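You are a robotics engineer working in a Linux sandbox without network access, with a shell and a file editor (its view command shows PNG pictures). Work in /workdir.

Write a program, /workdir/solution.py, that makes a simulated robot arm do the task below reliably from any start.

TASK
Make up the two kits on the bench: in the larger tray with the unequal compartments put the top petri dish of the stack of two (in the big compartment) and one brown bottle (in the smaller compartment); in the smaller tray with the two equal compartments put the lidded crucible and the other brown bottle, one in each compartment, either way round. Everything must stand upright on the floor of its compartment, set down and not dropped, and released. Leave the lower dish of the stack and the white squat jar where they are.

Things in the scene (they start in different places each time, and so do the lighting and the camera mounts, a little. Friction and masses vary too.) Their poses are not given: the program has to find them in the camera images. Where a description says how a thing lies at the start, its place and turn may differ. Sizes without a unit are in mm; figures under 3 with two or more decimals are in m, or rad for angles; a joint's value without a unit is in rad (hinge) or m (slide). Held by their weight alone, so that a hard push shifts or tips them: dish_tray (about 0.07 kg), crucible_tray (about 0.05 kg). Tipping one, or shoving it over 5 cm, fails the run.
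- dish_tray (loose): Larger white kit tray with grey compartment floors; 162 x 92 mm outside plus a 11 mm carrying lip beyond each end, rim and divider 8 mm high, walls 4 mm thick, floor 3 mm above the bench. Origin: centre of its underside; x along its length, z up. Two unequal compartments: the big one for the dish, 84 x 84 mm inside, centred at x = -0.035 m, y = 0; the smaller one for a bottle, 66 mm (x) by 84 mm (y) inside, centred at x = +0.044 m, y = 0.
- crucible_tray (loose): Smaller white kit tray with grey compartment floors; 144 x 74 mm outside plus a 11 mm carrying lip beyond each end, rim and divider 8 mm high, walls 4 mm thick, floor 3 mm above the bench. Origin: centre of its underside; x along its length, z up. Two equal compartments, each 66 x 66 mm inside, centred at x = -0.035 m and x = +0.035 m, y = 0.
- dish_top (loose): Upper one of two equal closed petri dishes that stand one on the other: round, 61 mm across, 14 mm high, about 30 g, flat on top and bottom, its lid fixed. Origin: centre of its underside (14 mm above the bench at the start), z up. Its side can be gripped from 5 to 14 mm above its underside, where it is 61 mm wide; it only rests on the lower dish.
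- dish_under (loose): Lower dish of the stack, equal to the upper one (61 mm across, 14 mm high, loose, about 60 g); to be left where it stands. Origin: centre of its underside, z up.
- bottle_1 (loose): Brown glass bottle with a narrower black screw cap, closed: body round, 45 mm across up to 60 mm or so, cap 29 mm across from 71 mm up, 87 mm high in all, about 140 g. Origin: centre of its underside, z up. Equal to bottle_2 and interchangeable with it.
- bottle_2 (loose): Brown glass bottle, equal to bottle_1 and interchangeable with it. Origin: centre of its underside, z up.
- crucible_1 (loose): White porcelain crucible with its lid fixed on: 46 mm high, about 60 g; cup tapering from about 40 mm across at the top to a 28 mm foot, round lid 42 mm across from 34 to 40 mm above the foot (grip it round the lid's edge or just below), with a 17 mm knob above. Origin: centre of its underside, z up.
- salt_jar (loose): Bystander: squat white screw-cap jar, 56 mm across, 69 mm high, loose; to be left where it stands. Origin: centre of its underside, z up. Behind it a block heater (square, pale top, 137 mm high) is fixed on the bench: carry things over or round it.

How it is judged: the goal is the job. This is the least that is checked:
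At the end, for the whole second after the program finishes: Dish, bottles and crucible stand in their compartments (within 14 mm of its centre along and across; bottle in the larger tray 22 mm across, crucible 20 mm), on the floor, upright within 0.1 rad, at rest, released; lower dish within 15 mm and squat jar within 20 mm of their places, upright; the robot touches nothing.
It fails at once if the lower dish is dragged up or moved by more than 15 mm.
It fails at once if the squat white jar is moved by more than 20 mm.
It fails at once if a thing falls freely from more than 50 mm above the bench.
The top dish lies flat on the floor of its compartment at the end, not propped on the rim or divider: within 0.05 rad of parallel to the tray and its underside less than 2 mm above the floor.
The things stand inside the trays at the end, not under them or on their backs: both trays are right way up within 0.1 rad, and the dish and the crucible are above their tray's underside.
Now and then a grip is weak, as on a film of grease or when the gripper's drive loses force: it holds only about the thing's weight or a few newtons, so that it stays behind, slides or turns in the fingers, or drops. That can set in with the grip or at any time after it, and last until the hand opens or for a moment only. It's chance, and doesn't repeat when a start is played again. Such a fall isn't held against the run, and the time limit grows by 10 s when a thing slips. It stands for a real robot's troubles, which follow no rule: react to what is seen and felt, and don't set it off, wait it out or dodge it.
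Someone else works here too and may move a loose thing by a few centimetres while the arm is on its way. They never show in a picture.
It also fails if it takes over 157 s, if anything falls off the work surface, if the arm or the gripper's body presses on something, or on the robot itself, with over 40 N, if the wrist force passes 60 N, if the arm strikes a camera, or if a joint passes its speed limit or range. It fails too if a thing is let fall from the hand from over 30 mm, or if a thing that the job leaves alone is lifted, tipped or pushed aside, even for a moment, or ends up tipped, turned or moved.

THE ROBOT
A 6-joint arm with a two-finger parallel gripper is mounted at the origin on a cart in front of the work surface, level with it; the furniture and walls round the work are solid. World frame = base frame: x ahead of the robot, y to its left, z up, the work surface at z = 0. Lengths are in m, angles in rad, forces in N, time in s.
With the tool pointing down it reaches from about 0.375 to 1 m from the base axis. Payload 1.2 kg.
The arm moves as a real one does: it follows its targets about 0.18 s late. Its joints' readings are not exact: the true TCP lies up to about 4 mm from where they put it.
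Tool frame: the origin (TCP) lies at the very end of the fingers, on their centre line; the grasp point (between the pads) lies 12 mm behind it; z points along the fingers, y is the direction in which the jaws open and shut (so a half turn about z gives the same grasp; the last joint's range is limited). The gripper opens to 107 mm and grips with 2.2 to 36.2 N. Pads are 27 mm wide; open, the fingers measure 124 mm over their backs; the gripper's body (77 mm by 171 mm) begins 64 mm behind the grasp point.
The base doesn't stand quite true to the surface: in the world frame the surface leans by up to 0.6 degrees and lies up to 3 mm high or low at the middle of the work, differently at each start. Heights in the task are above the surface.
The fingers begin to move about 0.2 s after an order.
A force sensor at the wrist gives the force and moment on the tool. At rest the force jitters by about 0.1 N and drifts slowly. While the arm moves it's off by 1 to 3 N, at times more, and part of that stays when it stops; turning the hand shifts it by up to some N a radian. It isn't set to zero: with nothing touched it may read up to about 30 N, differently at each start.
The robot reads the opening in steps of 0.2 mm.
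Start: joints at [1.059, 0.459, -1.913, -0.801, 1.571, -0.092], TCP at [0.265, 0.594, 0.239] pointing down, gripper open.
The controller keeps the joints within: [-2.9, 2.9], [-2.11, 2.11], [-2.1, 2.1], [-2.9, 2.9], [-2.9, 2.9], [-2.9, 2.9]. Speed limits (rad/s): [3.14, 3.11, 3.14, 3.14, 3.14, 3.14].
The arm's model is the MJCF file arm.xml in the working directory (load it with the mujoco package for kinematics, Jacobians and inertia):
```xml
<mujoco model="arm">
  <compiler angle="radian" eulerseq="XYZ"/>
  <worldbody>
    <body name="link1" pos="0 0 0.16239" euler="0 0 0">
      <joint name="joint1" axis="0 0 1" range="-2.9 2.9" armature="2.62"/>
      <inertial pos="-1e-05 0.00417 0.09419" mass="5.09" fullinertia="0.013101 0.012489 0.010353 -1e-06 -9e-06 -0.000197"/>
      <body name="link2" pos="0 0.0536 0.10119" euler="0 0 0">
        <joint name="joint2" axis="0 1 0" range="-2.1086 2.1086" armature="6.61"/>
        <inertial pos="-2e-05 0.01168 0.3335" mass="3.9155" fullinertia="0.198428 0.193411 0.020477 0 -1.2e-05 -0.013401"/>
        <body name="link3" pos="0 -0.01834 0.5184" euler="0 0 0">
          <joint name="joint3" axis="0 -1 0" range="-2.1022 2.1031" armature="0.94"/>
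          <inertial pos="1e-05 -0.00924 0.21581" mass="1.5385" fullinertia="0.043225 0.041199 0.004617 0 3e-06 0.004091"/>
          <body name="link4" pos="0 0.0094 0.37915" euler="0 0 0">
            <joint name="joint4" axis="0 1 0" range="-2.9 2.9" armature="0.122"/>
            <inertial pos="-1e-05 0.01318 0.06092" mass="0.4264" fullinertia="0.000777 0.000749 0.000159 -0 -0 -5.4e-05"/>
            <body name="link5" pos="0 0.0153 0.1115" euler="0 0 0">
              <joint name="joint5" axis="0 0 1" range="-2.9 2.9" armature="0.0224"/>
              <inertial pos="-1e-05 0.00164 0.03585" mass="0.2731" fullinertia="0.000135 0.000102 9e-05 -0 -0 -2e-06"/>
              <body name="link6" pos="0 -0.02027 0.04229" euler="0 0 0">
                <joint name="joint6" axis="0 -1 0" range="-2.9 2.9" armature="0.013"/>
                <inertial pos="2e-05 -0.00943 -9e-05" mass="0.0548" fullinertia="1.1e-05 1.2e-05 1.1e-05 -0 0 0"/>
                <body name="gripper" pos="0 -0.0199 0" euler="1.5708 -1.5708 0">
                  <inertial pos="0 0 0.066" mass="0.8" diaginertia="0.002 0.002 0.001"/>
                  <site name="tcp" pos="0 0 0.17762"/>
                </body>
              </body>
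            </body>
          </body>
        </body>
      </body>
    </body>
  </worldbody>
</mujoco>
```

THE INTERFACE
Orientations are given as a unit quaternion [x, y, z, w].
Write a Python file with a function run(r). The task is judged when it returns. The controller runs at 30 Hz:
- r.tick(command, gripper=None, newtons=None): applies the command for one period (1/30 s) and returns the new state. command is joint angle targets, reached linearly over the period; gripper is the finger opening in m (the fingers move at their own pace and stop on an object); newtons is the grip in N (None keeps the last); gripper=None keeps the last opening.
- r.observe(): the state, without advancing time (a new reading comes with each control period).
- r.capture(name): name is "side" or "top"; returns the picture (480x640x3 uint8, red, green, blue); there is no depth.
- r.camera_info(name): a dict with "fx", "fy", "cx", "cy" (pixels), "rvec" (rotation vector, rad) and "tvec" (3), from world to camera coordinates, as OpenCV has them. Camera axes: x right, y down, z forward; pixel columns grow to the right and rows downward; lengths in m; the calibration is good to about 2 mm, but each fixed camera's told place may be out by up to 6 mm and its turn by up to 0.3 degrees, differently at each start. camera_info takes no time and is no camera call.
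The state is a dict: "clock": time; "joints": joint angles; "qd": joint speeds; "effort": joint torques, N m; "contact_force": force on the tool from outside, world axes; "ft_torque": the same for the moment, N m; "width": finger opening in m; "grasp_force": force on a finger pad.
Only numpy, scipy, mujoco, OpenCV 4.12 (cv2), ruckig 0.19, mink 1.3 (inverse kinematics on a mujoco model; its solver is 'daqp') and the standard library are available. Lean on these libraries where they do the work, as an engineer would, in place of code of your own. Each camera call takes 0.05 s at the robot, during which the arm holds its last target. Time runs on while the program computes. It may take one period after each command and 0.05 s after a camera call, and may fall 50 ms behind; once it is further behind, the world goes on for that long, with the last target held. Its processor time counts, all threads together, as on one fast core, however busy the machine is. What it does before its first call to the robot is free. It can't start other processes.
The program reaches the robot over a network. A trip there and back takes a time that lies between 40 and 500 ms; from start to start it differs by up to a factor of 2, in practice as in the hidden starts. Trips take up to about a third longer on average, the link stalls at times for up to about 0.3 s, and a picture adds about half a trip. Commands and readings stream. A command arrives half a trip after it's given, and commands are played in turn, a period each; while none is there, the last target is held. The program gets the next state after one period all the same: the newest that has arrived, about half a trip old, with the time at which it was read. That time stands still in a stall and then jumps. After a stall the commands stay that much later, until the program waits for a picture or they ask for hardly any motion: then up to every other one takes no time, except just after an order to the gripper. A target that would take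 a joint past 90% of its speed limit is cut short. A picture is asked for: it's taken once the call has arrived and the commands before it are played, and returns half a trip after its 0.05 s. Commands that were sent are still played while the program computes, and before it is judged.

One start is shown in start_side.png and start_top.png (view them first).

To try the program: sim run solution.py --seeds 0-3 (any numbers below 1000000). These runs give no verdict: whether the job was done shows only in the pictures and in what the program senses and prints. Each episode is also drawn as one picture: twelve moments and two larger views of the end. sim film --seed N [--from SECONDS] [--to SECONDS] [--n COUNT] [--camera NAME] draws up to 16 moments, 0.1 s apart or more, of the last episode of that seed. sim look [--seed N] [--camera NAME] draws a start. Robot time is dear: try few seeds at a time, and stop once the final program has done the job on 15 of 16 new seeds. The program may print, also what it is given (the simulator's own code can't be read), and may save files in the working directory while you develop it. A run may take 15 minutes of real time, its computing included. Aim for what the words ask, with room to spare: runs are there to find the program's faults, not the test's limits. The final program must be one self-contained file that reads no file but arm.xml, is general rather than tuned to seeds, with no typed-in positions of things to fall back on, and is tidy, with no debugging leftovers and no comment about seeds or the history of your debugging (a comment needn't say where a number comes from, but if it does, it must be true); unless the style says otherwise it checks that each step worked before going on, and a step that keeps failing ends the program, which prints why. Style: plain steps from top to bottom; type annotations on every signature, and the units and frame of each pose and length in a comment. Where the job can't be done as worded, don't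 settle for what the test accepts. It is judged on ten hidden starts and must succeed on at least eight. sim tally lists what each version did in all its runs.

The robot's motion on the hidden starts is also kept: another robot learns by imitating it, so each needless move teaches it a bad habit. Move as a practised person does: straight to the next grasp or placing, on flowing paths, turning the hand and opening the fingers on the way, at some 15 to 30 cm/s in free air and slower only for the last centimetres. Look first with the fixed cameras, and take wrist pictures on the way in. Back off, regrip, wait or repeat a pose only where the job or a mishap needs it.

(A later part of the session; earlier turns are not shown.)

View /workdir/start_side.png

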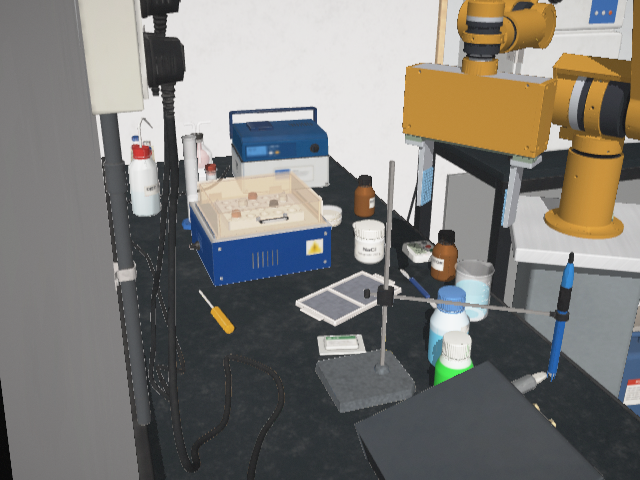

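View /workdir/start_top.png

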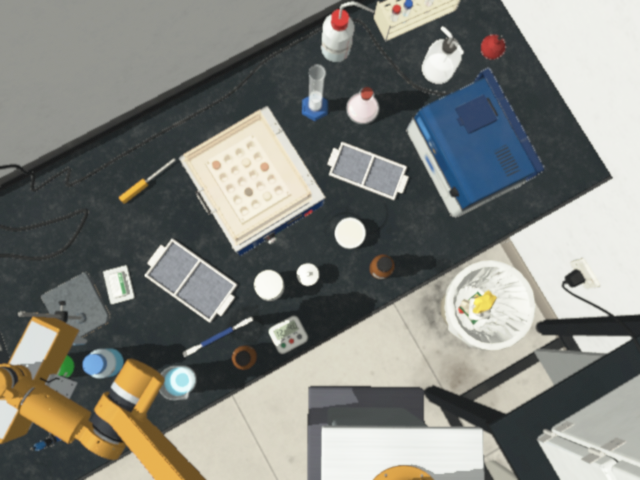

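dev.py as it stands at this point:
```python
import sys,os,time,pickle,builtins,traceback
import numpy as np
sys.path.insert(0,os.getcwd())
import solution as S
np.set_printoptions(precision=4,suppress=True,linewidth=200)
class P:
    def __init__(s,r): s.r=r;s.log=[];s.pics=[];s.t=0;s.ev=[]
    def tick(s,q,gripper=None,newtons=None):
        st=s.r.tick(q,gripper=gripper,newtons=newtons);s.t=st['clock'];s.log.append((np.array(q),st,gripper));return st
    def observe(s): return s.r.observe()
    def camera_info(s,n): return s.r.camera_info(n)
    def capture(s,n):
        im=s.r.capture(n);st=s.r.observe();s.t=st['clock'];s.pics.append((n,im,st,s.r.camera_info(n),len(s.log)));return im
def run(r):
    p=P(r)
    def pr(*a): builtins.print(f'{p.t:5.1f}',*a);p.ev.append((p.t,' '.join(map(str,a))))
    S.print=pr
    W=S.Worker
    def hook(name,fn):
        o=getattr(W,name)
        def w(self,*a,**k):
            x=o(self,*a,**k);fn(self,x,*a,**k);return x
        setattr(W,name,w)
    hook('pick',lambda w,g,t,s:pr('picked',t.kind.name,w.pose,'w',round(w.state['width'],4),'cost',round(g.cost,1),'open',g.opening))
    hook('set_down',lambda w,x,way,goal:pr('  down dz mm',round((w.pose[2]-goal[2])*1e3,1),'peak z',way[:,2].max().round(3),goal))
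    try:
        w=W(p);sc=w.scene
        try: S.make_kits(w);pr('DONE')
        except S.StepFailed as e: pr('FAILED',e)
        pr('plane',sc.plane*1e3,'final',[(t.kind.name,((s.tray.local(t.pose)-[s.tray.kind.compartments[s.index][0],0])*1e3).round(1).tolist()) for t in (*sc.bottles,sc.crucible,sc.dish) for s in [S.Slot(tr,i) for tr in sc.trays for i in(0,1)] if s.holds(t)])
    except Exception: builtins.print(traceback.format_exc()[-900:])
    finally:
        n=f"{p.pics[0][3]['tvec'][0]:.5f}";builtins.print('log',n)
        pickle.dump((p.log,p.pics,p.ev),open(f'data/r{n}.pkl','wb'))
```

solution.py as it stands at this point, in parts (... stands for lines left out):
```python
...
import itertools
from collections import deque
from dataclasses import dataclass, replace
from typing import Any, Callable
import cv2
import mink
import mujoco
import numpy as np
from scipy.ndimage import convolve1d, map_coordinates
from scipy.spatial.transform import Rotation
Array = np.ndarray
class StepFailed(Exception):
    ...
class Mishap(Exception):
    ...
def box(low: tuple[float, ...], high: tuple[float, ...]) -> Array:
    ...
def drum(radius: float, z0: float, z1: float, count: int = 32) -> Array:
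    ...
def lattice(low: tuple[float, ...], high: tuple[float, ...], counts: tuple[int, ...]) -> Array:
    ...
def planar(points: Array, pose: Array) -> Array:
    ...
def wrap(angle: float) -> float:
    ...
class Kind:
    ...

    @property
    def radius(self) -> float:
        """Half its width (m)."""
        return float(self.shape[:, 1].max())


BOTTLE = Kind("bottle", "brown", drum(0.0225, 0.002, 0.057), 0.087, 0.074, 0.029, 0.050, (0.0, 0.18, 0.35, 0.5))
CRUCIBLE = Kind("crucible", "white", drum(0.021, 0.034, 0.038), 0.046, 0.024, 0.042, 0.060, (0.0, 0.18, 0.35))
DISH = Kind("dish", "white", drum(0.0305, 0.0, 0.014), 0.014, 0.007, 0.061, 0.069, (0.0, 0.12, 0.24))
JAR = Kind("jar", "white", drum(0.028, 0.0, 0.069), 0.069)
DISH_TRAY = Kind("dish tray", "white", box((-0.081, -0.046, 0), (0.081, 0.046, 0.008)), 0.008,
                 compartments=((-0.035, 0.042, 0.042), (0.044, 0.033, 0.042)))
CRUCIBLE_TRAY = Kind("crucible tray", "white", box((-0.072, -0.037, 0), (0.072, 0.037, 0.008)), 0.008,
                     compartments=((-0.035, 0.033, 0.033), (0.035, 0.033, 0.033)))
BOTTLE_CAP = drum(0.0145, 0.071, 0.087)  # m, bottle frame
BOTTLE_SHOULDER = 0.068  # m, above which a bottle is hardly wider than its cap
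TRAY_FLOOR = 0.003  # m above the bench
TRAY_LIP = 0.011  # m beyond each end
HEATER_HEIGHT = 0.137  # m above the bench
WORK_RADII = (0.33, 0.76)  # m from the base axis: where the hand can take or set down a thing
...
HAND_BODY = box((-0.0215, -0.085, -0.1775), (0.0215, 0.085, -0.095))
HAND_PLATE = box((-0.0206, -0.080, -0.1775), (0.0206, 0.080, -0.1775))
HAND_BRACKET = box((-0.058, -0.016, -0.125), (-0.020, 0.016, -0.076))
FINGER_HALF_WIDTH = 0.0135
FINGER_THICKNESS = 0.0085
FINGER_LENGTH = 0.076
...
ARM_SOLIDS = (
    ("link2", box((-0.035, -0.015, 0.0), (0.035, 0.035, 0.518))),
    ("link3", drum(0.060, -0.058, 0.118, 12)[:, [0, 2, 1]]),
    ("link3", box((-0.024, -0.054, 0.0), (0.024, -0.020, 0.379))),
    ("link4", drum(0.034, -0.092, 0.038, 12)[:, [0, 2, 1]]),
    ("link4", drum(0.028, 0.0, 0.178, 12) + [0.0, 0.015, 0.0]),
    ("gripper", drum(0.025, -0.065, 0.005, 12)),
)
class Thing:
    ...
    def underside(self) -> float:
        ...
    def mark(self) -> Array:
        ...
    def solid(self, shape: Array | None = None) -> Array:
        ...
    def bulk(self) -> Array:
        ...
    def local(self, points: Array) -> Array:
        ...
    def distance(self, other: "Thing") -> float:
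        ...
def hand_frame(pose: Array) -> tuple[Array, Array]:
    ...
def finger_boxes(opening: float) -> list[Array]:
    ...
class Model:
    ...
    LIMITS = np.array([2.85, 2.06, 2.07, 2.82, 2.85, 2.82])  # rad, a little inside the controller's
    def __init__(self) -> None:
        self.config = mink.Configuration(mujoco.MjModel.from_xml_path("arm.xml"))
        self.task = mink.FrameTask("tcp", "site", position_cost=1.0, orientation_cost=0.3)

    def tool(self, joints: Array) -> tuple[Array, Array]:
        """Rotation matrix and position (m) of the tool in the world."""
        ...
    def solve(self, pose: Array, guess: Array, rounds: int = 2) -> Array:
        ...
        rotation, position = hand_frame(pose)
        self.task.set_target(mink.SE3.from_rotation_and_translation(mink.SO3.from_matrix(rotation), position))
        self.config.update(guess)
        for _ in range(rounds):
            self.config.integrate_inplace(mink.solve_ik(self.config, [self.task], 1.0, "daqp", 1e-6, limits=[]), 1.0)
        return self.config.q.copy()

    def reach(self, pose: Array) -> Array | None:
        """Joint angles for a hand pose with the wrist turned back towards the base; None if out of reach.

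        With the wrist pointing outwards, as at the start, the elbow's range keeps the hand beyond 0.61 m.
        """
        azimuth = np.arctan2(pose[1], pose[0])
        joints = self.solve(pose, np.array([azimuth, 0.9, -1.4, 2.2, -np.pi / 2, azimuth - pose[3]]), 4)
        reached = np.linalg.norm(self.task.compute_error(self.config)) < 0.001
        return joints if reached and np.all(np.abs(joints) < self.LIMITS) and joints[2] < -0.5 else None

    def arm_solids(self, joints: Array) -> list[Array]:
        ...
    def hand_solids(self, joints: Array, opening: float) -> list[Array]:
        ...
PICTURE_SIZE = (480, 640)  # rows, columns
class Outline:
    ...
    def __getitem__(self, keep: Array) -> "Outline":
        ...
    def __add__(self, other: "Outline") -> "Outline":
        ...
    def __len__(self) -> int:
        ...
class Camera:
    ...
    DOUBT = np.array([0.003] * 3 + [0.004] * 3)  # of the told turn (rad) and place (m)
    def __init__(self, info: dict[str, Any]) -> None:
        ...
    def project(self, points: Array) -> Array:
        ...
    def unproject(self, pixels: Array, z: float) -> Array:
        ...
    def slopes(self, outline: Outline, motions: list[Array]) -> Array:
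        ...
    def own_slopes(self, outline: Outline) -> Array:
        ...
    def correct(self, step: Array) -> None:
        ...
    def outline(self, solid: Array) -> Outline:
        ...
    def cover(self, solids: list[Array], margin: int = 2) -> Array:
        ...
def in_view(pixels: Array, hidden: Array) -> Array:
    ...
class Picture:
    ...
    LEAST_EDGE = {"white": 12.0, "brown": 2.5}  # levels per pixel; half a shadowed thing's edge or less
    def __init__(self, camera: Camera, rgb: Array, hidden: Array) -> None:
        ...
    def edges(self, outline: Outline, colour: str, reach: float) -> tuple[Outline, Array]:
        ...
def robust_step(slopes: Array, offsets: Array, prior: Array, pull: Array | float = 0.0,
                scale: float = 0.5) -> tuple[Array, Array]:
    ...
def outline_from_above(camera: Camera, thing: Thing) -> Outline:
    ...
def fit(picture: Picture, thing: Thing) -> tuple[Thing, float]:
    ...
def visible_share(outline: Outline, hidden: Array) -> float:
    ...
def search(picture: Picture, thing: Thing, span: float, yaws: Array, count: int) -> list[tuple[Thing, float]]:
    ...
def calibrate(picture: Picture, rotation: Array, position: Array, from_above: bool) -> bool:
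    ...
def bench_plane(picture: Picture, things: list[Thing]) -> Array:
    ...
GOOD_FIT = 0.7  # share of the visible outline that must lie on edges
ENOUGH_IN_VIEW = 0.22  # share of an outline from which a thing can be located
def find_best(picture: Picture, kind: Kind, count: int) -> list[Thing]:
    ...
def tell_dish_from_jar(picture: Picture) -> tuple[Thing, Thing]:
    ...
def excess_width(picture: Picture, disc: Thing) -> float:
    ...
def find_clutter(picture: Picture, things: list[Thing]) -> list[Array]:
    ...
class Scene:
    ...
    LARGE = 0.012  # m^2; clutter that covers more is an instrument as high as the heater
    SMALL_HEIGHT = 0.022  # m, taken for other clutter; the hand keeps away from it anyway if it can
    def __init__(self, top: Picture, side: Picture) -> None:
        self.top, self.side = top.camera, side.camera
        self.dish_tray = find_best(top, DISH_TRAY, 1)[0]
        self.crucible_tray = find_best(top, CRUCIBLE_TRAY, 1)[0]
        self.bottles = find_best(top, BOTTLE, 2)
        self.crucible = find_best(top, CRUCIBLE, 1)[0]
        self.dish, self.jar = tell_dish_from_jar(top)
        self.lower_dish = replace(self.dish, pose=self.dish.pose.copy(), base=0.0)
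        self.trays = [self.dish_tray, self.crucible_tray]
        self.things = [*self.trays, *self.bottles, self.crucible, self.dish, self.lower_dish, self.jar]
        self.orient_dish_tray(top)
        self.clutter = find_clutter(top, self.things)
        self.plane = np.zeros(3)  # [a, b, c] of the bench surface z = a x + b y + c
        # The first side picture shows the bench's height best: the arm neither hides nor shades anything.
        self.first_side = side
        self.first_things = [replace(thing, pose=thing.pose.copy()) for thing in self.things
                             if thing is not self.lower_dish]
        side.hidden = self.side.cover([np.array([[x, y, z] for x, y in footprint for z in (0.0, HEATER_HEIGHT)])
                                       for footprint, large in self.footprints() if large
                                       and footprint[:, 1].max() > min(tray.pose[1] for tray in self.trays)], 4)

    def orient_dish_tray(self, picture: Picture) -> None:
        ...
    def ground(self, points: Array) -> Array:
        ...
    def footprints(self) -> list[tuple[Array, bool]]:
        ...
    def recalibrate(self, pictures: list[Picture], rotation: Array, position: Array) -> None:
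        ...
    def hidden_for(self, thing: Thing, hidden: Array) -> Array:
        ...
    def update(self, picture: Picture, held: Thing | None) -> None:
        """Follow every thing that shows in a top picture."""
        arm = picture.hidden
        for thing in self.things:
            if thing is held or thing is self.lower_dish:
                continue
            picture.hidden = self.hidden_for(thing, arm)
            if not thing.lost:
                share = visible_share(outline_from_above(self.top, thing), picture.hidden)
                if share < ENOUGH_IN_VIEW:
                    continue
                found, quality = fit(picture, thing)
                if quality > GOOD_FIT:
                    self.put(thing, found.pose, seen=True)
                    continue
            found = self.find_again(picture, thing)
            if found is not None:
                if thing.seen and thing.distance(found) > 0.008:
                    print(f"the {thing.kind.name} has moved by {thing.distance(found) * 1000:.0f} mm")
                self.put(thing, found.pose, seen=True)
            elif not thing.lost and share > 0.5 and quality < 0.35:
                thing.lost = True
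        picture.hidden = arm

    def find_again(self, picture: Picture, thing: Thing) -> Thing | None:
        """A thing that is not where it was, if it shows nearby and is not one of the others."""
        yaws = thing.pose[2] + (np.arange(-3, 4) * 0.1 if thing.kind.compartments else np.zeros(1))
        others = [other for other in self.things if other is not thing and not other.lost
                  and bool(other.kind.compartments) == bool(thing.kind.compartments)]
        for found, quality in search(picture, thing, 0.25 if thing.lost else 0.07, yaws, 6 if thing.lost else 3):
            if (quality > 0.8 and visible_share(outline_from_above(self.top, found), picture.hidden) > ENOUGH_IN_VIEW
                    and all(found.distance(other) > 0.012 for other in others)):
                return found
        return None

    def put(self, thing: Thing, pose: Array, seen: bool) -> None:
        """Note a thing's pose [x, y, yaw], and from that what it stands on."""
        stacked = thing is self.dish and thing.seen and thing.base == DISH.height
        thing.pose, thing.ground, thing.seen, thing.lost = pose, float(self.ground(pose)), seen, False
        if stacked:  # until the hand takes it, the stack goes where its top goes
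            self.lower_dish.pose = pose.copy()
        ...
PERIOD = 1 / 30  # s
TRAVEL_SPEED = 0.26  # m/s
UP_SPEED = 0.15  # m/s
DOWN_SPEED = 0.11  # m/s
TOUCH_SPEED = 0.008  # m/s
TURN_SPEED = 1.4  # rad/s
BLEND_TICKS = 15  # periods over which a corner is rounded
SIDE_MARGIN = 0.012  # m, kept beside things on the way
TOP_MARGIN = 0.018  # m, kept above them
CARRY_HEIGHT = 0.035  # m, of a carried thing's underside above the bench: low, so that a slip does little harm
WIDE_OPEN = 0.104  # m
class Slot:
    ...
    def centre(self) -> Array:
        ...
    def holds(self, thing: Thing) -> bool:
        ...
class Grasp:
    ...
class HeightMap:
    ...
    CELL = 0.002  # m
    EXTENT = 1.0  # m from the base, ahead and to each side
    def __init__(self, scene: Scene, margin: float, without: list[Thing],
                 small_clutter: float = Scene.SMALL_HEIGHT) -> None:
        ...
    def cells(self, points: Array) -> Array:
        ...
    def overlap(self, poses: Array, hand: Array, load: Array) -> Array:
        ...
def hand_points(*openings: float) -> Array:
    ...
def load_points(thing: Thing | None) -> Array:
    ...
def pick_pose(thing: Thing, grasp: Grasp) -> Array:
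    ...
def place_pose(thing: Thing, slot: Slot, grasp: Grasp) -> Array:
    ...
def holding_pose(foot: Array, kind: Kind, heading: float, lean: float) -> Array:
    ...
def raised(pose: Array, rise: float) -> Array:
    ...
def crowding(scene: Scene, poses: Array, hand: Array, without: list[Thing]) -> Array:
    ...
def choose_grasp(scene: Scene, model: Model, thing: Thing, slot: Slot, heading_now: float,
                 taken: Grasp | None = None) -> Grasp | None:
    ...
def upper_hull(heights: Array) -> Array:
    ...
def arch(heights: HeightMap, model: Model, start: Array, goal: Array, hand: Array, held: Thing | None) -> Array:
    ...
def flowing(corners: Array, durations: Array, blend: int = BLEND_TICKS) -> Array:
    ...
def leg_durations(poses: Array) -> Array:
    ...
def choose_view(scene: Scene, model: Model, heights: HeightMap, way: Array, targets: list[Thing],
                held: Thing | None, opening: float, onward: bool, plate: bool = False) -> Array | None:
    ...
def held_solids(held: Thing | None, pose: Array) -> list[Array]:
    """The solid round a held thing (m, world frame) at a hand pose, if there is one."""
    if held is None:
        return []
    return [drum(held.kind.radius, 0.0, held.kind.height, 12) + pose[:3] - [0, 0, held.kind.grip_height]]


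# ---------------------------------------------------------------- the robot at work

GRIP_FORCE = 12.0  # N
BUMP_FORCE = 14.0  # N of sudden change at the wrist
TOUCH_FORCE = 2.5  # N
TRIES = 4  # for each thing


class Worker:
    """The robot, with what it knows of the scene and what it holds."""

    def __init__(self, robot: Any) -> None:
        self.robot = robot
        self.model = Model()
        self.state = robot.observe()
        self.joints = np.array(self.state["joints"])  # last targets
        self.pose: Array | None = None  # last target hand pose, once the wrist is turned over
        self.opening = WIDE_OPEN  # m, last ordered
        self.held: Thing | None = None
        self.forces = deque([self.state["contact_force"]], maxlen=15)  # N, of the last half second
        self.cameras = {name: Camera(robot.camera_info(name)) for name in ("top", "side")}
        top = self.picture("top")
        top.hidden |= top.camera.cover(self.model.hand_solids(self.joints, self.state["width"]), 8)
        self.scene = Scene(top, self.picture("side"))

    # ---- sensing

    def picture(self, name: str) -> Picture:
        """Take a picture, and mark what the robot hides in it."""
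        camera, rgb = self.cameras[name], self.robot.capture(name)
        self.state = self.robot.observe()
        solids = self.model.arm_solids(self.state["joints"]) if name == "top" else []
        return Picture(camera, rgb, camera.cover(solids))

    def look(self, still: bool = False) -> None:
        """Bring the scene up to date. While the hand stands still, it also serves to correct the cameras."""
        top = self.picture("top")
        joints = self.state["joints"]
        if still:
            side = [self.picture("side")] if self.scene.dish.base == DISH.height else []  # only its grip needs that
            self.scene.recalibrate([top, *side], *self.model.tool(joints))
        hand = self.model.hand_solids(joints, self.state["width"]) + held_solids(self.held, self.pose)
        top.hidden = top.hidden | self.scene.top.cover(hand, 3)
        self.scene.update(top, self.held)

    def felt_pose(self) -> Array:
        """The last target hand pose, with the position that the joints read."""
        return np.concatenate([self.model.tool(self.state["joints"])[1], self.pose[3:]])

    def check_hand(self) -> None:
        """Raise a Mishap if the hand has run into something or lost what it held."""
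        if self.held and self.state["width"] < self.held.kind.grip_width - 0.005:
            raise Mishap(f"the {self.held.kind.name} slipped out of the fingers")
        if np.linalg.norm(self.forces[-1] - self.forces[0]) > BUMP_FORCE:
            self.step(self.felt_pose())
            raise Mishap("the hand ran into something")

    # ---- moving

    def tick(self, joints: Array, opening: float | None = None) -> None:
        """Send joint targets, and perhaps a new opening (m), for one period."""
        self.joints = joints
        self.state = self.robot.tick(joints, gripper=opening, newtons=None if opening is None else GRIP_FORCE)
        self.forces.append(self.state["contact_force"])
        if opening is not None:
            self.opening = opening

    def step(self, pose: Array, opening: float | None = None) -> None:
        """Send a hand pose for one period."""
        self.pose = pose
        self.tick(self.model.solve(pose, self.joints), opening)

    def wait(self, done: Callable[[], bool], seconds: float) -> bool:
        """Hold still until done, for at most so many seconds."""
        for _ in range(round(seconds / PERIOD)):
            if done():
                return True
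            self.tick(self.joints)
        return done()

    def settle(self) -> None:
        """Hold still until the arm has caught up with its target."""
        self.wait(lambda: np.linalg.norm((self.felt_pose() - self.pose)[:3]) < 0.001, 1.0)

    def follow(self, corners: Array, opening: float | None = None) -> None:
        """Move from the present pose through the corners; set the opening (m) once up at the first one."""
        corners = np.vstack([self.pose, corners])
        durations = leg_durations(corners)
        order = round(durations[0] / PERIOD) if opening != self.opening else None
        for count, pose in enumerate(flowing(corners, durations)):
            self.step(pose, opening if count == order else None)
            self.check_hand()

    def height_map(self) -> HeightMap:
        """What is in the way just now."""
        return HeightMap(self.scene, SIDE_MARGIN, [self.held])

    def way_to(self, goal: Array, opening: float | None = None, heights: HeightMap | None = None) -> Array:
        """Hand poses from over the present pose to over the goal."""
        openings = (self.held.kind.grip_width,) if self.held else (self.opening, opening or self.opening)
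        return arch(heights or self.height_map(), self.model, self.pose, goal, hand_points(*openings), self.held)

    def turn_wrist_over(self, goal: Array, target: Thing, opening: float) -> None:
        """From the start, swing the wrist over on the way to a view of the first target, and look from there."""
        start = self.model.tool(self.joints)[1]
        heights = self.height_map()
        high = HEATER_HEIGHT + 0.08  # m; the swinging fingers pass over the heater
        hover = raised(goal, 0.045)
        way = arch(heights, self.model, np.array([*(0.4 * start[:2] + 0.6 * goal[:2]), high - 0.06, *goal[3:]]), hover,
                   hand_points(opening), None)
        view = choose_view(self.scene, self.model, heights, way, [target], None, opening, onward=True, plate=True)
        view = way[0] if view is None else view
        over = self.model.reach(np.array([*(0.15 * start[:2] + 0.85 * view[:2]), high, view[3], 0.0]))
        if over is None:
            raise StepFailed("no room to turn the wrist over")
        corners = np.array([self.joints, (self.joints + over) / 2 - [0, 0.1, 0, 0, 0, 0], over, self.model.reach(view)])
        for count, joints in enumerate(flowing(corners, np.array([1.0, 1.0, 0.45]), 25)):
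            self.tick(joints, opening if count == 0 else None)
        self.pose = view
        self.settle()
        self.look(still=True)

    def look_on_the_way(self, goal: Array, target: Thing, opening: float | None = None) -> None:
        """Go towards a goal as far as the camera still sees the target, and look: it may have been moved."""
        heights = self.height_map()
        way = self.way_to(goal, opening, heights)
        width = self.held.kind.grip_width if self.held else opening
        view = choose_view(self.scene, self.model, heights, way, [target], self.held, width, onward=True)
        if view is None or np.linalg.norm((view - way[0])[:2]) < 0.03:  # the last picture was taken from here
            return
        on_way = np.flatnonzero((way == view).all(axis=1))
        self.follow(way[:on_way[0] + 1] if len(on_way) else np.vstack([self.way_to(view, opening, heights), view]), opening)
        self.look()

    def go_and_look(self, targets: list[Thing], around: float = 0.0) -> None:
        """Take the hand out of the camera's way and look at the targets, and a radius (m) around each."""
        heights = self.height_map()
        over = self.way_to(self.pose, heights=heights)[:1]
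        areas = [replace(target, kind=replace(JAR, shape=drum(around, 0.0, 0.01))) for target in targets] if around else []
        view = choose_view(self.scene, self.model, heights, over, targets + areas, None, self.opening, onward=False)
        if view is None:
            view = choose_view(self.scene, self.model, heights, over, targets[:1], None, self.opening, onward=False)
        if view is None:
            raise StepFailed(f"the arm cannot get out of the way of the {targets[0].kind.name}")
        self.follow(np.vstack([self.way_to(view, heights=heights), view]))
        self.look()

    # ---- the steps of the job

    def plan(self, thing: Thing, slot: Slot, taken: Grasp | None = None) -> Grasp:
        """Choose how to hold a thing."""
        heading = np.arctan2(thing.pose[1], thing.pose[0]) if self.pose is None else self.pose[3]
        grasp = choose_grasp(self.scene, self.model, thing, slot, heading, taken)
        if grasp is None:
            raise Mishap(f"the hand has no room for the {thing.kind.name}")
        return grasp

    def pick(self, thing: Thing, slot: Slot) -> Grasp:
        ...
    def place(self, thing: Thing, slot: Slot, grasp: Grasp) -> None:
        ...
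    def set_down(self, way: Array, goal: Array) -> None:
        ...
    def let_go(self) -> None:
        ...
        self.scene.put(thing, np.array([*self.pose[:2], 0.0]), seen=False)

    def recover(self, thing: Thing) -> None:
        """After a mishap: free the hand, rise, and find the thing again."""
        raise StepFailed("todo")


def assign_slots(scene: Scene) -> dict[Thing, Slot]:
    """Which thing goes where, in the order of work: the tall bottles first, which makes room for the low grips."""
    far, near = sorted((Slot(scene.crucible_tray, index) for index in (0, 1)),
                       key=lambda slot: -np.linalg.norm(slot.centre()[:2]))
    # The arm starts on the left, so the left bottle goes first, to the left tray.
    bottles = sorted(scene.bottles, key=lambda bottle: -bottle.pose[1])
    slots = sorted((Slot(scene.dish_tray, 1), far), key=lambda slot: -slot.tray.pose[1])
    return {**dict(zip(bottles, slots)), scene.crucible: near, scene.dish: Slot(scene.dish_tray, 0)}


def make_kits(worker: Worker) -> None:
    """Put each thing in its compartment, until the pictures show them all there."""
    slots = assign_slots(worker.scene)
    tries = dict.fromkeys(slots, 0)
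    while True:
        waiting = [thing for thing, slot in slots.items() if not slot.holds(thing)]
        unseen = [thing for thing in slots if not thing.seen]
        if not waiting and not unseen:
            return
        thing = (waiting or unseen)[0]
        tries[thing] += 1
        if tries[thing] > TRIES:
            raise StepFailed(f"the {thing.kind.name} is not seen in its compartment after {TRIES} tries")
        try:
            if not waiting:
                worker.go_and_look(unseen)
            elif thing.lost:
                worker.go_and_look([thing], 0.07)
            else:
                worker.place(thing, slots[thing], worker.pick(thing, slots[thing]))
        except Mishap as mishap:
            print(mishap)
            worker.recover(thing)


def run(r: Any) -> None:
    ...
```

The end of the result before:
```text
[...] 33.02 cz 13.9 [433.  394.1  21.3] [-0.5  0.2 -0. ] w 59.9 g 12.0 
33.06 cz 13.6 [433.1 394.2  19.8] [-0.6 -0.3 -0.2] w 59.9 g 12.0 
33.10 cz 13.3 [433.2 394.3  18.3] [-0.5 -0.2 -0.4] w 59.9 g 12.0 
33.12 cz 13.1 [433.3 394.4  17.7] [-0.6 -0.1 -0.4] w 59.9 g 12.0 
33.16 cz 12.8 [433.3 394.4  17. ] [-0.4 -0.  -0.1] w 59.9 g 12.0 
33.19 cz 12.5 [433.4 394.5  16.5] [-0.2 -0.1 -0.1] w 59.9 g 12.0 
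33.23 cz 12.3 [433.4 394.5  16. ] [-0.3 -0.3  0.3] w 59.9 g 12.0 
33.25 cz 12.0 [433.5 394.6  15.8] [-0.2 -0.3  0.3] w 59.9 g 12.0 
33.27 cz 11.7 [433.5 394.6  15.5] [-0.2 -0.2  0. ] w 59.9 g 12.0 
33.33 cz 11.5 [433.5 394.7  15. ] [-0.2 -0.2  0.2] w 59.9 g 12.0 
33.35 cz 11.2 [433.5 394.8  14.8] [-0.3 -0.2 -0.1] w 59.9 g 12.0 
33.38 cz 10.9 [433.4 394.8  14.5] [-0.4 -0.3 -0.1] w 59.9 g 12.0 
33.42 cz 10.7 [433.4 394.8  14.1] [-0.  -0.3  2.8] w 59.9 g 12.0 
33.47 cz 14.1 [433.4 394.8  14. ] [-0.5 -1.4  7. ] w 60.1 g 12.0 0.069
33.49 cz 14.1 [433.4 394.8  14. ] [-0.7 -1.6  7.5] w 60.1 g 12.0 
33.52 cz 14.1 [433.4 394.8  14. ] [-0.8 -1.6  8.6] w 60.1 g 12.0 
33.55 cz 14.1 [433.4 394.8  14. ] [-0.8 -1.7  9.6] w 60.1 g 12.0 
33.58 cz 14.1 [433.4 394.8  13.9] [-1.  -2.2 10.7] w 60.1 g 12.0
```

```bash
cd /workdir; python - <<'E'
s=open('solution.py').read()
def rep(a,b,n=1):
    global s
    assert a in s,a
    s=s.replace(a,b)
def between(a,b,new):
    global s
    i=s.index(a);j=s.index(b,i);s=s[:i]+new+s[j:]
rep("0.074, 0.029, 0.050,","0.074, 0.0285, 0.050,");rep("0.024, 0.042, 0.060,","0.024, 0.0405, 0.060,");rep("0.007, 0.061, 0.069,","0.0075, 0.0602, 0.066,")
rep('''orientation_cost=0.3)
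''','''orientation_cost=0.3)
        self.point_task = mink.FrameTask("tcp", "site", position_cost=1.0, orientation_cost=0.0)
        self.wrist_task = mink.PostureTask(self.config.model, cost=[0, 0, 0, 1.0, 1.0, 1.0])
''')
rep('''    def reach(self''','''    def solve_for_wrist(self, position: Array, wrist: Array, guess: Array) -> Array:
        """Joint angles near the guess that put the TCP at a position (m) with the last three joints given (rad)."""
        self.point_task.set_target(mink.SE3.from_translation(position))
        self.wrist_task.set_target(np.concatenate([guess[:3], wrist]))
        self.config.update(guess)
        for _ in range(3):
            velocity = mink.solve_ik(self.config, [self.point_task, self.wrist_task], 1.0, "daqp", 1e-6)
            self.config.integrate_inplace(velocity, 1.0)
        return self.config.q.copy()

    def reach(self''')
between("    def turn_wrist_over","    def look_on_the_way",'''    def turn_wrist_over(self, goal: Array, target: Thing, opening: float) -> None:
        """Go from the start to a view of the first target, turning the wrist over on the way, and look."""
        start = self.model.tool(self.joints)[1]
        heights = self.height_map()
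        lead_in = np.array([*(0.3 * start[:2] + 0.7 * goal[:2]), HEATER_HEIGHT + TOP_MARGIN, *goal[3:]])
        way = arch(heights, self.model, lead_in, raised(goal, 0.045), hand_points(opening), None)
        view = choose_view(self.scene, self.model, heights, way, [target], None, opening, onward=True, plate=True)
        view = way[0] if view is None else view
        wrist = self.model.reach(view)[3:]
        # The hand lies level halfway, so the path (TCP, then wrist joints) arches over the glassware.
        corners = np.array([[*start, *self.joints[3:]],
                            [*(start[:2] + view[:2]) / 2, start[2] + 0.05, *(self.joints[3:] + wrist) / 2],
                            [*(0.08 * start[:2] + 0.92 * view[:2]), view[2] + 0.05, *(0.04 * self.joints[3:] + 0.96 * wrist)],
                            [*view[:3], *wrist]])
        for count, sample in enumerate(flowing(corners, np.array([1.0, 0.95, 0.25]), 21)):
            self.tick(self.model.solve_for_wrist(sample[:3], sample[3:], self.joints), opening if count == 0 else None)
        self.pose = view
        self.settle()
        self.look(still=True, side=True)

''')
between("    def look(self","        hand = self.model.hand_solids(joints",'''    def look(self, still: bool = False, side: bool = False) -> None:
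        """Bring the scene up to date. A hand that stands still also corrects the top camera, and if asked the side one."""
        top = self.picture("top")
        joints = self.state["joints"]
        if still:
            self.scene.recalibrate([top, self.picture("side")] if side else [top], *self.model.tool(joints))
''')
rep('''        if self.held and self.state["width"] < self.held.kind.grip_width - 0.005:
            raise Mishap(f"the {self.held.kind.name} slipped out of the fingers")''','''        if self.held and self.state["width"] < self.held_width - 0.005:
            raise Mishap(f"the {self.held.kind.name} slipped")''')
rep('''        self.held: Thing | None = None
''','''        self.held: Thing | None = None
        self.held_width = 0.0  # m, of the jaws on it
        self.grasp: Grasp | None = None
''')
between("    def go_and_look","    # ---- the steps",'''    def go_and_look(self, targets: list[Thing], around: float = 0.0) -> None:
        """Take the hand out of the camera's way and look at the targets, and if asked a radius (m) round the first."""
        heights = self.height_map()
        over = self.way_to(self.pose, heights=heights)[:1]
        wanted = [targets, targets[:1]]
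        if around:  # the lost thing may stand anywhere near, so pass above its height
            over[0, 2] = max(over[0, 2], targets[0].ground + targets[0].kind.height + TRAY_FLOOR + TOP_MARGIN)
            wanted.insert(0, [targets[0], *(replace(targets[0], pose=targets[0].pose + [x, y, 0])
                                            for x, y, _ in drum(around, 0.0, 0.0, 6)[:6])])
        views = (choose_view(self.scene, self.model, heights, over, some, None, self.opening, onward=False) for some in wanted)
        view = next((view for view in views if view is not None), None)
        if view is None:
            raise StepFailed(f"the arm cannot get out of the way of the {targets[0].kind.name}")
        way = arch(heights, self.model, over[0], view, hand_points(self.opening), None)
        self.follow(way)
        self.look()

''')
between("    def plan(self","def assign_slots",'''    def plan(self, thing: Thing, slot: Slot) -> None:
        """Choose how to hold a thing or, if it is held already, how to turn it for setting down."""
        heading = np.arctan2(thing.pose[1], thing.pose[0]) if self.pose is None else self.pose[3]
        taken = replace(self.grasp, pick_heading=heading) if self.held else None
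        grasp = choose_grasp(self.scene, self.model, thing, slot, heading, taken)
        if grasp is None:
            raise Mishap(f"the hand has no room for the {thing.kind.name}")
        self.grasp = grasp

    def pick(self, thing: Thing, slot: Slot) -> None:
        """Go to a thing and grip it."""
        self.plan(thing, slot)
        if self.pose is None:
            self.turn_wrist_over(pick_pose(thing, self.grasp), thing, self.grasp.opening)
        else:
            self.look_on_the_way(pick_pose(thing, self.grasp), thing, self.grasp.opening)
        if thing.lost:
            raise Mishap(f"the {thing.kind.name} is no longer where it was")
        if self.scene.take_news():
            self.plan(thing, slot)
        goal = pick_pose(thing, self.grasp)
        self.follow(np.vstack([self.way_to(goal, self.grasp.opening), goal]), self.grasp.opening)
        self.grip(thing)

    def grip(self, thing: Thing) -> None:
        """Close the jaws on a thing, looking round meanwhile, and check by their width that it is between them."""
        self.step(self.pose, 0.0)
        self.pause(0.15)
        self.held = thing
        self.look(still=True, side=thing.kind is BOTTLE)
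        self.wait(lambda: self.state["grasp_force"] > 1.0 or self.state["width"] < 0.005, 1.0)
        self.held_width = self.state["width"]
        if abs(self.held_width - thing.kind.grip_width) > 0.003:
            self.held = None
            raise Mishap(f"the jaws closed to {self.held_width * 1000:.0f} mm on the {thing.kind.name}")
        thing.seen = False

    def place(self, thing: Thing, slot: Slot) -> None:
        """Carry the held thing to its compartment, set it down and let it go."""
        self.look_on_the_way(place_pose(thing, slot, self.grasp), slot.tray)
        if self.scene.take_news():
            self.plan(thing, slot)
        goal = place_pose(thing, slot, self.grasp)
        self.set_down(self.way_to(goal), goal)
        self.let_go()

    def set_down(self, way: Array, goal: Array) -> None:
        """Follow a way, then come down to the goal pose, slowly at the last, until the held thing is felt to stand."""
        near, beyond = 0.004, 0.0025  # m above and below the goal
        corners = np.vstack([self.pose, way, raised(goal, near), raised(goal, -beyond)])
        durations = leg_durations(corners)
        durations[-1] = (near + beyond) / TOUCH_SPEED
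        poses = flowing(corners, durations)
        for pose in np.vstack([poses, np.tile(poses[-1], (8, 1))]):
            self.step(pose)
            felt = self.felt_pose()
            upward = [force[2] for force in self.forces]
            push = np.mean(upward[-2:]) - np.median(upward[-9:])
            creeping = felt[2] < goal[2] + near - 0.001
            if np.linalg.norm((felt - goal)[:2]) < 0.004 and push > (TOUCH_FORCE if creeping else EARLY_TOUCH_FORCE):
                self.pose = np.array([*pose[:2], felt[2], *pose[3:]])
                return
            self.check_hand()
        print(f"the floor was not felt under the {self.held.kind.name}; a picture will show whether it stands")

    def let_go(self) -> None:
        """Open the fingers a little, looking round meanwhile."""
        thing = self.held
        self.step(self.pose, thing.kind.release)
        self.pause(0.15)
        self.look(still=True)
        if not self.wait(lambda: self.state["width"] > thing.kind.release - 0.003, 1.5):
            raise StepFailed(f"the fingers do not open from the {thing.kind.name}")
        self.held = None
        self.forget_forces()
        self.scene.put(thing, np.array([*self.pose[:2], 0.0]), seen=False)

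    def recover(self, thing: Thing) -> None:
        """After a mishap: keep what is still held and get clear with it; otherwise free the hand and note the loss."""
        if self.pose is None:
            return
        where = self.felt_pose()
        self.pause(0.3)
        self.forget_forces()
        if self.held and self.state["width"] > 0.01:
            self.held_width = self.state["width"]
            self.follow(raised(self.pose, 0.02)[None])
            self.look()
            return
        if self.held:
            self.held = None
            self.scene.put(thing, np.array([*where[:2], 0.0]), seen=False)
        if self.opening == 0.0:
            self.step(self.pose, self.grasp.opening)
            self.wait(lambda: self.state["width"] > self.opening - 0.02 or self.held_width > self.state["width"] + 0.01, 1.0)
        thing.lost = True


''')
rep('''    def settle(self)''','''    def pause(self, seconds: float) -> None:
        """Hold still for so many seconds."""
        self.wait(lambda: False, seconds)

    def settle(self)''')
rep('''    def check_hand(self)''','''    def forget_forces(self) -> None:
        """Take the present wrist force as the one with nothing touched."""
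        self.forces.extend([self.state["contact_force"]] * self.forces.maxlen)

    def check_hand(self)''')
rep("TOUCH_FORCE = 2.5  # N\n","TOUCH_FORCE = 0.8  # N of rise while creeping down\nEARLY_TOUCH_FORCE = 4.0  # N of rise before that, as when the thing has slid down in the fingers\n")
rep("TRIES = 4 ","TRIES = 7 ")
rep('''                if thing.seen and thing.distance(found) > 0.008:
                    print(f"the {thing.kind.name} has moved by {thing.distance(found) * 1000:.0f} mm")
''','''                if thing.seen and thing.distance(found) > 0.004:
                    print(f"the {thing.kind.name} has moved by {thing.distance(found) * 1000:.0f} mm")
                    self.news = True
''')
rep('''    def find_again(self''','''    def take_news(self) -> bool:
        """Whether something was seen to have moved since this was last asked."""
        news, self.news = self.news, False
        return news

    def find_again(self''')
rep('''        self.plane = np.zeros(3)  # [a''','''        self.news = False
        self.plane = np.zeros(3)  # [a''')
between("        others = [other for other in self.things if other is not thing and not other.lost","    def put(",'''        others = [other for other in self.things if other is not thing and not other.lost
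                  and bool(other.kind.compartments) == bool(thing.kind.compartments)]
        on_stack = None
        for found, quality in search(picture, thing, 0.25 if thing.lost else 0.07, yaws, 6 if thing.lost else 3):
            if quality < 0.8 or visible_share(outline_from_above(self.top, found), picture.hidden) < ENOUGH_IN_VIEW:
                continue
            clashes = [other for other in others if found.distance(other) < 0.012]
            if not clashes:
                return found
            if thing is self.dish and clashes == [self.lower_dish] and thing.distance(self.lower_dish) < 0.1:
                on_stack = found  # from above one dish looks like two, so this counts only if no other shows
        return on_stack

''')
between("        thing = (waiting or unseen)[0]","        except Mishap",'''        thing = worker.held or (waiting or unseen)[0]
        tries[thing] += 1
        if tries[thing] > TRIES:
            raise StepFailed(f"the {thing.kind.name} is still not seen in its compartment after {TRIES} tries")
        try:
            if worker.held:
                worker.place(thing, slots[thing])
            elif not waiting:
                worker.go_and_look(unseen)
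            elif thing.lost:
                worker.go_and_look([thing], 0.025 * tries[thing])
            else:
                worker.pick(thing, slots[thing])
                worker.place(thing, slots[thing])
''')
open('solution.py','w').write(s)
d=open('dev.py').read()
d=d.replace("'cost',round(g.cost,1),'open',g.opening","'cost',round(w.grasp.cost,1),'open',w.grasp.opening")
d=d.replace("    try:\n        w=W","""    cv=S.choose_view
    def cv2_(scene,model,h,way,tg,held,op,onward,plate=False):
        v=cv(scene,model,h,way,tg,held,op,onward,plate)
        if onward: pr('  view',tg[0].kind.name,None if v is None else (round(float(np.linalg.norm(v[:3]-[*tg[0].pose[:2],0])),2),'on' if (way==v).all(1).any() else 'DETOUR %.2f'%(np.linalg.norm(v[:2]-way[0,:2])+np.linalg.norm(v[:2]-way[-1,:2])-np.linalg.norm(way[0,:2]-way[-1,:2]))))
        return v
    S.choose_view=cv2_
    try:
        w=W""")
d=d.replace("        n=f","""        g=[(l[1]['clock'],l[1]['grasp_force']) for l in p.log if 0.5<l[1]['grasp_force']<10];builtins.print('weak',[(round(a,1),round(b,1)) for a,b in g[::10]])
        n=f""")
open('dev.py','w').write(d)
E
python - <<'E'
from solution import *
np.set_printoptions(precision=3,suppress=True,linewidth=200)
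m=Model();q=np.array([1.059, 0.459, -1.913, -0.801, 1.571, -0.092]);start=m.tool(q)[1]
for view in(np.array([.41,.3,.14,.7,.18]),np.array([.3,.38,.14,.4,0]),np.array([.5,.15,.12,1.,0])):
    j=q.copy();wrist=m.reach(view)[3:]
    corners=np.array([[*start,*j[3:]],[*(start[:2]+view[:2])/2,start[2]+.05,*(j[3:]+wrist)/2],[*(0.08*start[:2]+.92*view[:2]),view[2]+.05,*(.04*j[3:]+.96*wrist)],[*view[:3],*wrist]])
    J=[]
    for i,s in enumerate(flowing(corners,np.array([1,.95,.25]),21)):
        j=m.solve_for_wrist(s[:3],s[3:],j);J.append(j)
        H=np.concatenate(m.hand_solids(j,.107));A=np.concatenate(m.arm_solids(j)[2:]);rod=np.linalg.norm(np.r_[H,A][:,:2]-[.37,.65],axis=1)
        if i%8==0:print(j,m.tool(j)[1],round(np.linalg.norm(m.tool(j)[1]-s[:3]),4),H[H[:,2].argmin()],A[A[:,2].argmin()],rod[np.r_[H,A][:,2]<.32].min().round(2))
    print(np.abs(np.diff(J,axis=0)).max(0)*30)
E
```

```text
[ 1.059  0.459 -1.913 -0.801  1.571 -0.092] [0.265 0.594 0.238] 0.0 [0.327 0.581 0.238] [0.285 0.608 0.411] 0.08
[ 1.072  0.456 -1.893 -0.743  1.509 -0.094] [0.268 0.588 0.24 ] 0.0 [0.216 0.625 0.236] [0.246 0.618 0.411] 0.08
[ 1.135  0.468 -1.796 -0.451  1.198 -0.105] [0.282 0.559 0.25 ] 0.0 [0.229 0.585 0.226] [0.225 0.637 0.395] 0.1
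[ 1.206  0.524 -1.718 -0.055  0.777 -0.119] [0.301 0.52  0.263] 0.0 [0.252 0.516 0.223] [0.205 0.643 0.342] 0.11
[ 1.236  0.558 -1.754  0.343  0.353 -0.133] [0.32  0.481 0.276] 0.0 [0.283 0.441 0.244] [0.145 0.598 0.277] 0.08
[ 1.203  0.53  -1.865  0.738 -0.067 -0.147] [0.339 0.443 0.279] 0.0 [0.194 0.573 0.246] [0.106 0.512 0.254] 0.14
[ 1.101  0.485 -1.933  1.125 -0.479 -0.161] [0.357 0.408 0.257] 0.0 [0.254 0.473 0.214] [0.15  0.427 0.263] 0.18
[ 0.931  0.466 -1.897  1.51  -0.89  -0.175] [0.374 0.373 0.23 ] 0.0 [0.344 0.41  0.187] [0.215 0.353 0.298] 0.22
[ 0.718  0.528 -1.771  1.882 -1.286 -0.188] [0.391 0.339 0.201] 0.0 [0.344 0.373 0.174] [0.276 0.314 0.33 ] 0.26
[ 0.552  0.664 -1.656  2.12  -1.538 -0.197] [0.404 0.311 0.163] 0.0 [0.354 0.348 0.154] [0.338 0.287 0.322] 0.27
[ 0.5    0.731 -1.619  2.181 -1.604 -0.199] [0.41  0.301 0.141] 0.0 [0.36  0.339 0.138] [0.366 0.265 0.306] 0.28
[0.824 0.541 0.538 1.492 1.589 0.053]
[ 1.059  0.459 -1.913 -0.801  1.571 -0.092] [0.265 0.594 0.238] 0.0 [0.327 0.581 0.238] [0.285 0.608 0.411] 0.08
[ 1.076  0.457 -1.89  -0.739  1.51  -0.083] [0.265 0.59  0.24 ] 0.0 [0.214 0.627 0.236] [0.244 0.62  0.411] 0.08
[ 1.159  0.474 -1.781 -0.432  1.203 -0.037] [0.269 0.569 0.25 ] 0.0 [0.218 0.597 0.225] [0.213 0.647 0.395] 0.09
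[ 1.258  0.538 -1.686 -0.014  0.786  0.026] [0.274 0.54  0.263] 0.0 [0.228 0.54  0.219] [0.166 0.653 0.341] 0.1
[ 1.322  0.577 -1.711  0.406  0.367  0.088] [0.278 0.512 0.276] 0.0 [0.157 0.515 0.232] [0.095 0.616 0.276] 0.11
[ 1.327  0.552 -1.82   0.822 -0.049  0.15 ] [0.283 0.484 0.279] 0.0 [0.174 0.422 0.249] [0.076 0.552 0.254] 0.13
[ 1.265  0.509 -1.886  1.231 -0.456  0.211] [0.287 0.459 0.257] 0.0 [0.276 0.515 0.231] [0.079 0.449 0.267] 0.16
[ 1.136  0.496 -1.845  1.637 -0.862  0.272] [0.291 0.433 0.23 ] 0.0 [0.26  0.481 0.201] [0.138 0.402 0.307] 0.18
[ 0.961  0.571 -1.716  2.029 -1.253  0.331] [0.295 0.408 0.201] 0.0 [0.254 0.455 0.185] [0.193 0.387 0.34 ] 0.21
[ 0.823  0.716 -1.608  2.28  -1.503  0.368] [0.299 0.388 0.163] 0.0 [0.26  0.438 0.16 ] [0.255 0.372 0.331] 0.21
[ 0.78   0.787 -1.576  2.344 -1.568  0.378] [0.3   0.38  0.141] 0.0 [0.263 0.432 0.141] [0.276 0.37  0.314] 0.2
[0.685 0.578 0.538 1.574 1.571 0.235]
[ 1.059  0.459 -1.913 -0.801  1.571 -0.092] [0.265 0.594 0.238] 0.0 [0.327 0.581 0.238] [0.285 0.608 0.411] 0.08
[ 1.067  0.454 -1.895 -0.739  1.51  -0.106] [0.269 0.585 0.24 ] 0.0 [0.217 0.621 0.236] [0.248 0.616 0.411] 0.08
[ 1.106  0.457 -1.807 -0.427  1.203 -0.178] [0.292 0.542 0.25 ] 0.0 [0.238 0.565 0.227] [0.25  0.629 0.395] 0.11
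[ 1.143  0.509 -1.736 -0.004  0.786 -0.275] [0.324 0.483 0.263] 0.0 [0.27  0.473 0.23 ] [0.235 0.613 0.338] 0.09
[ 1.136  0.545 -1.777  0.421  0.367 -0.372] [0.355 0.424 0.276] 0.0 [0.31  0.381 0.263] [0.194 0.56  0.274] 0.09
[ 1.061  0.524 -1.883  0.842 -0.049 -0.469] [0.385 0.366 0.277] 0.0 [0.326 0.462 0.213] [0.203 0.485 0.251] 0.17
[ 0.912  0.501 -1.926  1.256 -0.456 -0.564] [0.414 0.313 0.251] 0.0 [0.311 0.364 0.19 ] [0.216 0.377 0.265] 0.25
[ 0.694  0.518 -1.849  1.667 -0.862 -0.659] [0.441 0.261 0.218] 0.0 [0.405 0.271 0.167] [0.294 0.304 0.3  ] 0.31
[ 0.435  0.628 -1.673  2.064 -1.253 -0.75 ] [0.469 0.209 0.183] 0.0 [0.413 0.221 0.155] [0.375 0.244 0.326] 0.36
[ 0.241  0.793 -1.513  2.318 -1.503 -0.808] [0.491 0.167 0.143] 0.0 [0.431 0.186 0.136] [0.452 0.187 0.312] 0.42
[ 0.179  0.866 -1.459  2.383 -1.568 -0.823] [0.5   0.151 0.121] 0.0 [0.44  0.173 0.121] [0.478 0.165 0.294] 0.44
[0.99  0.658 0.732 1.594 1.571 0.366]
```

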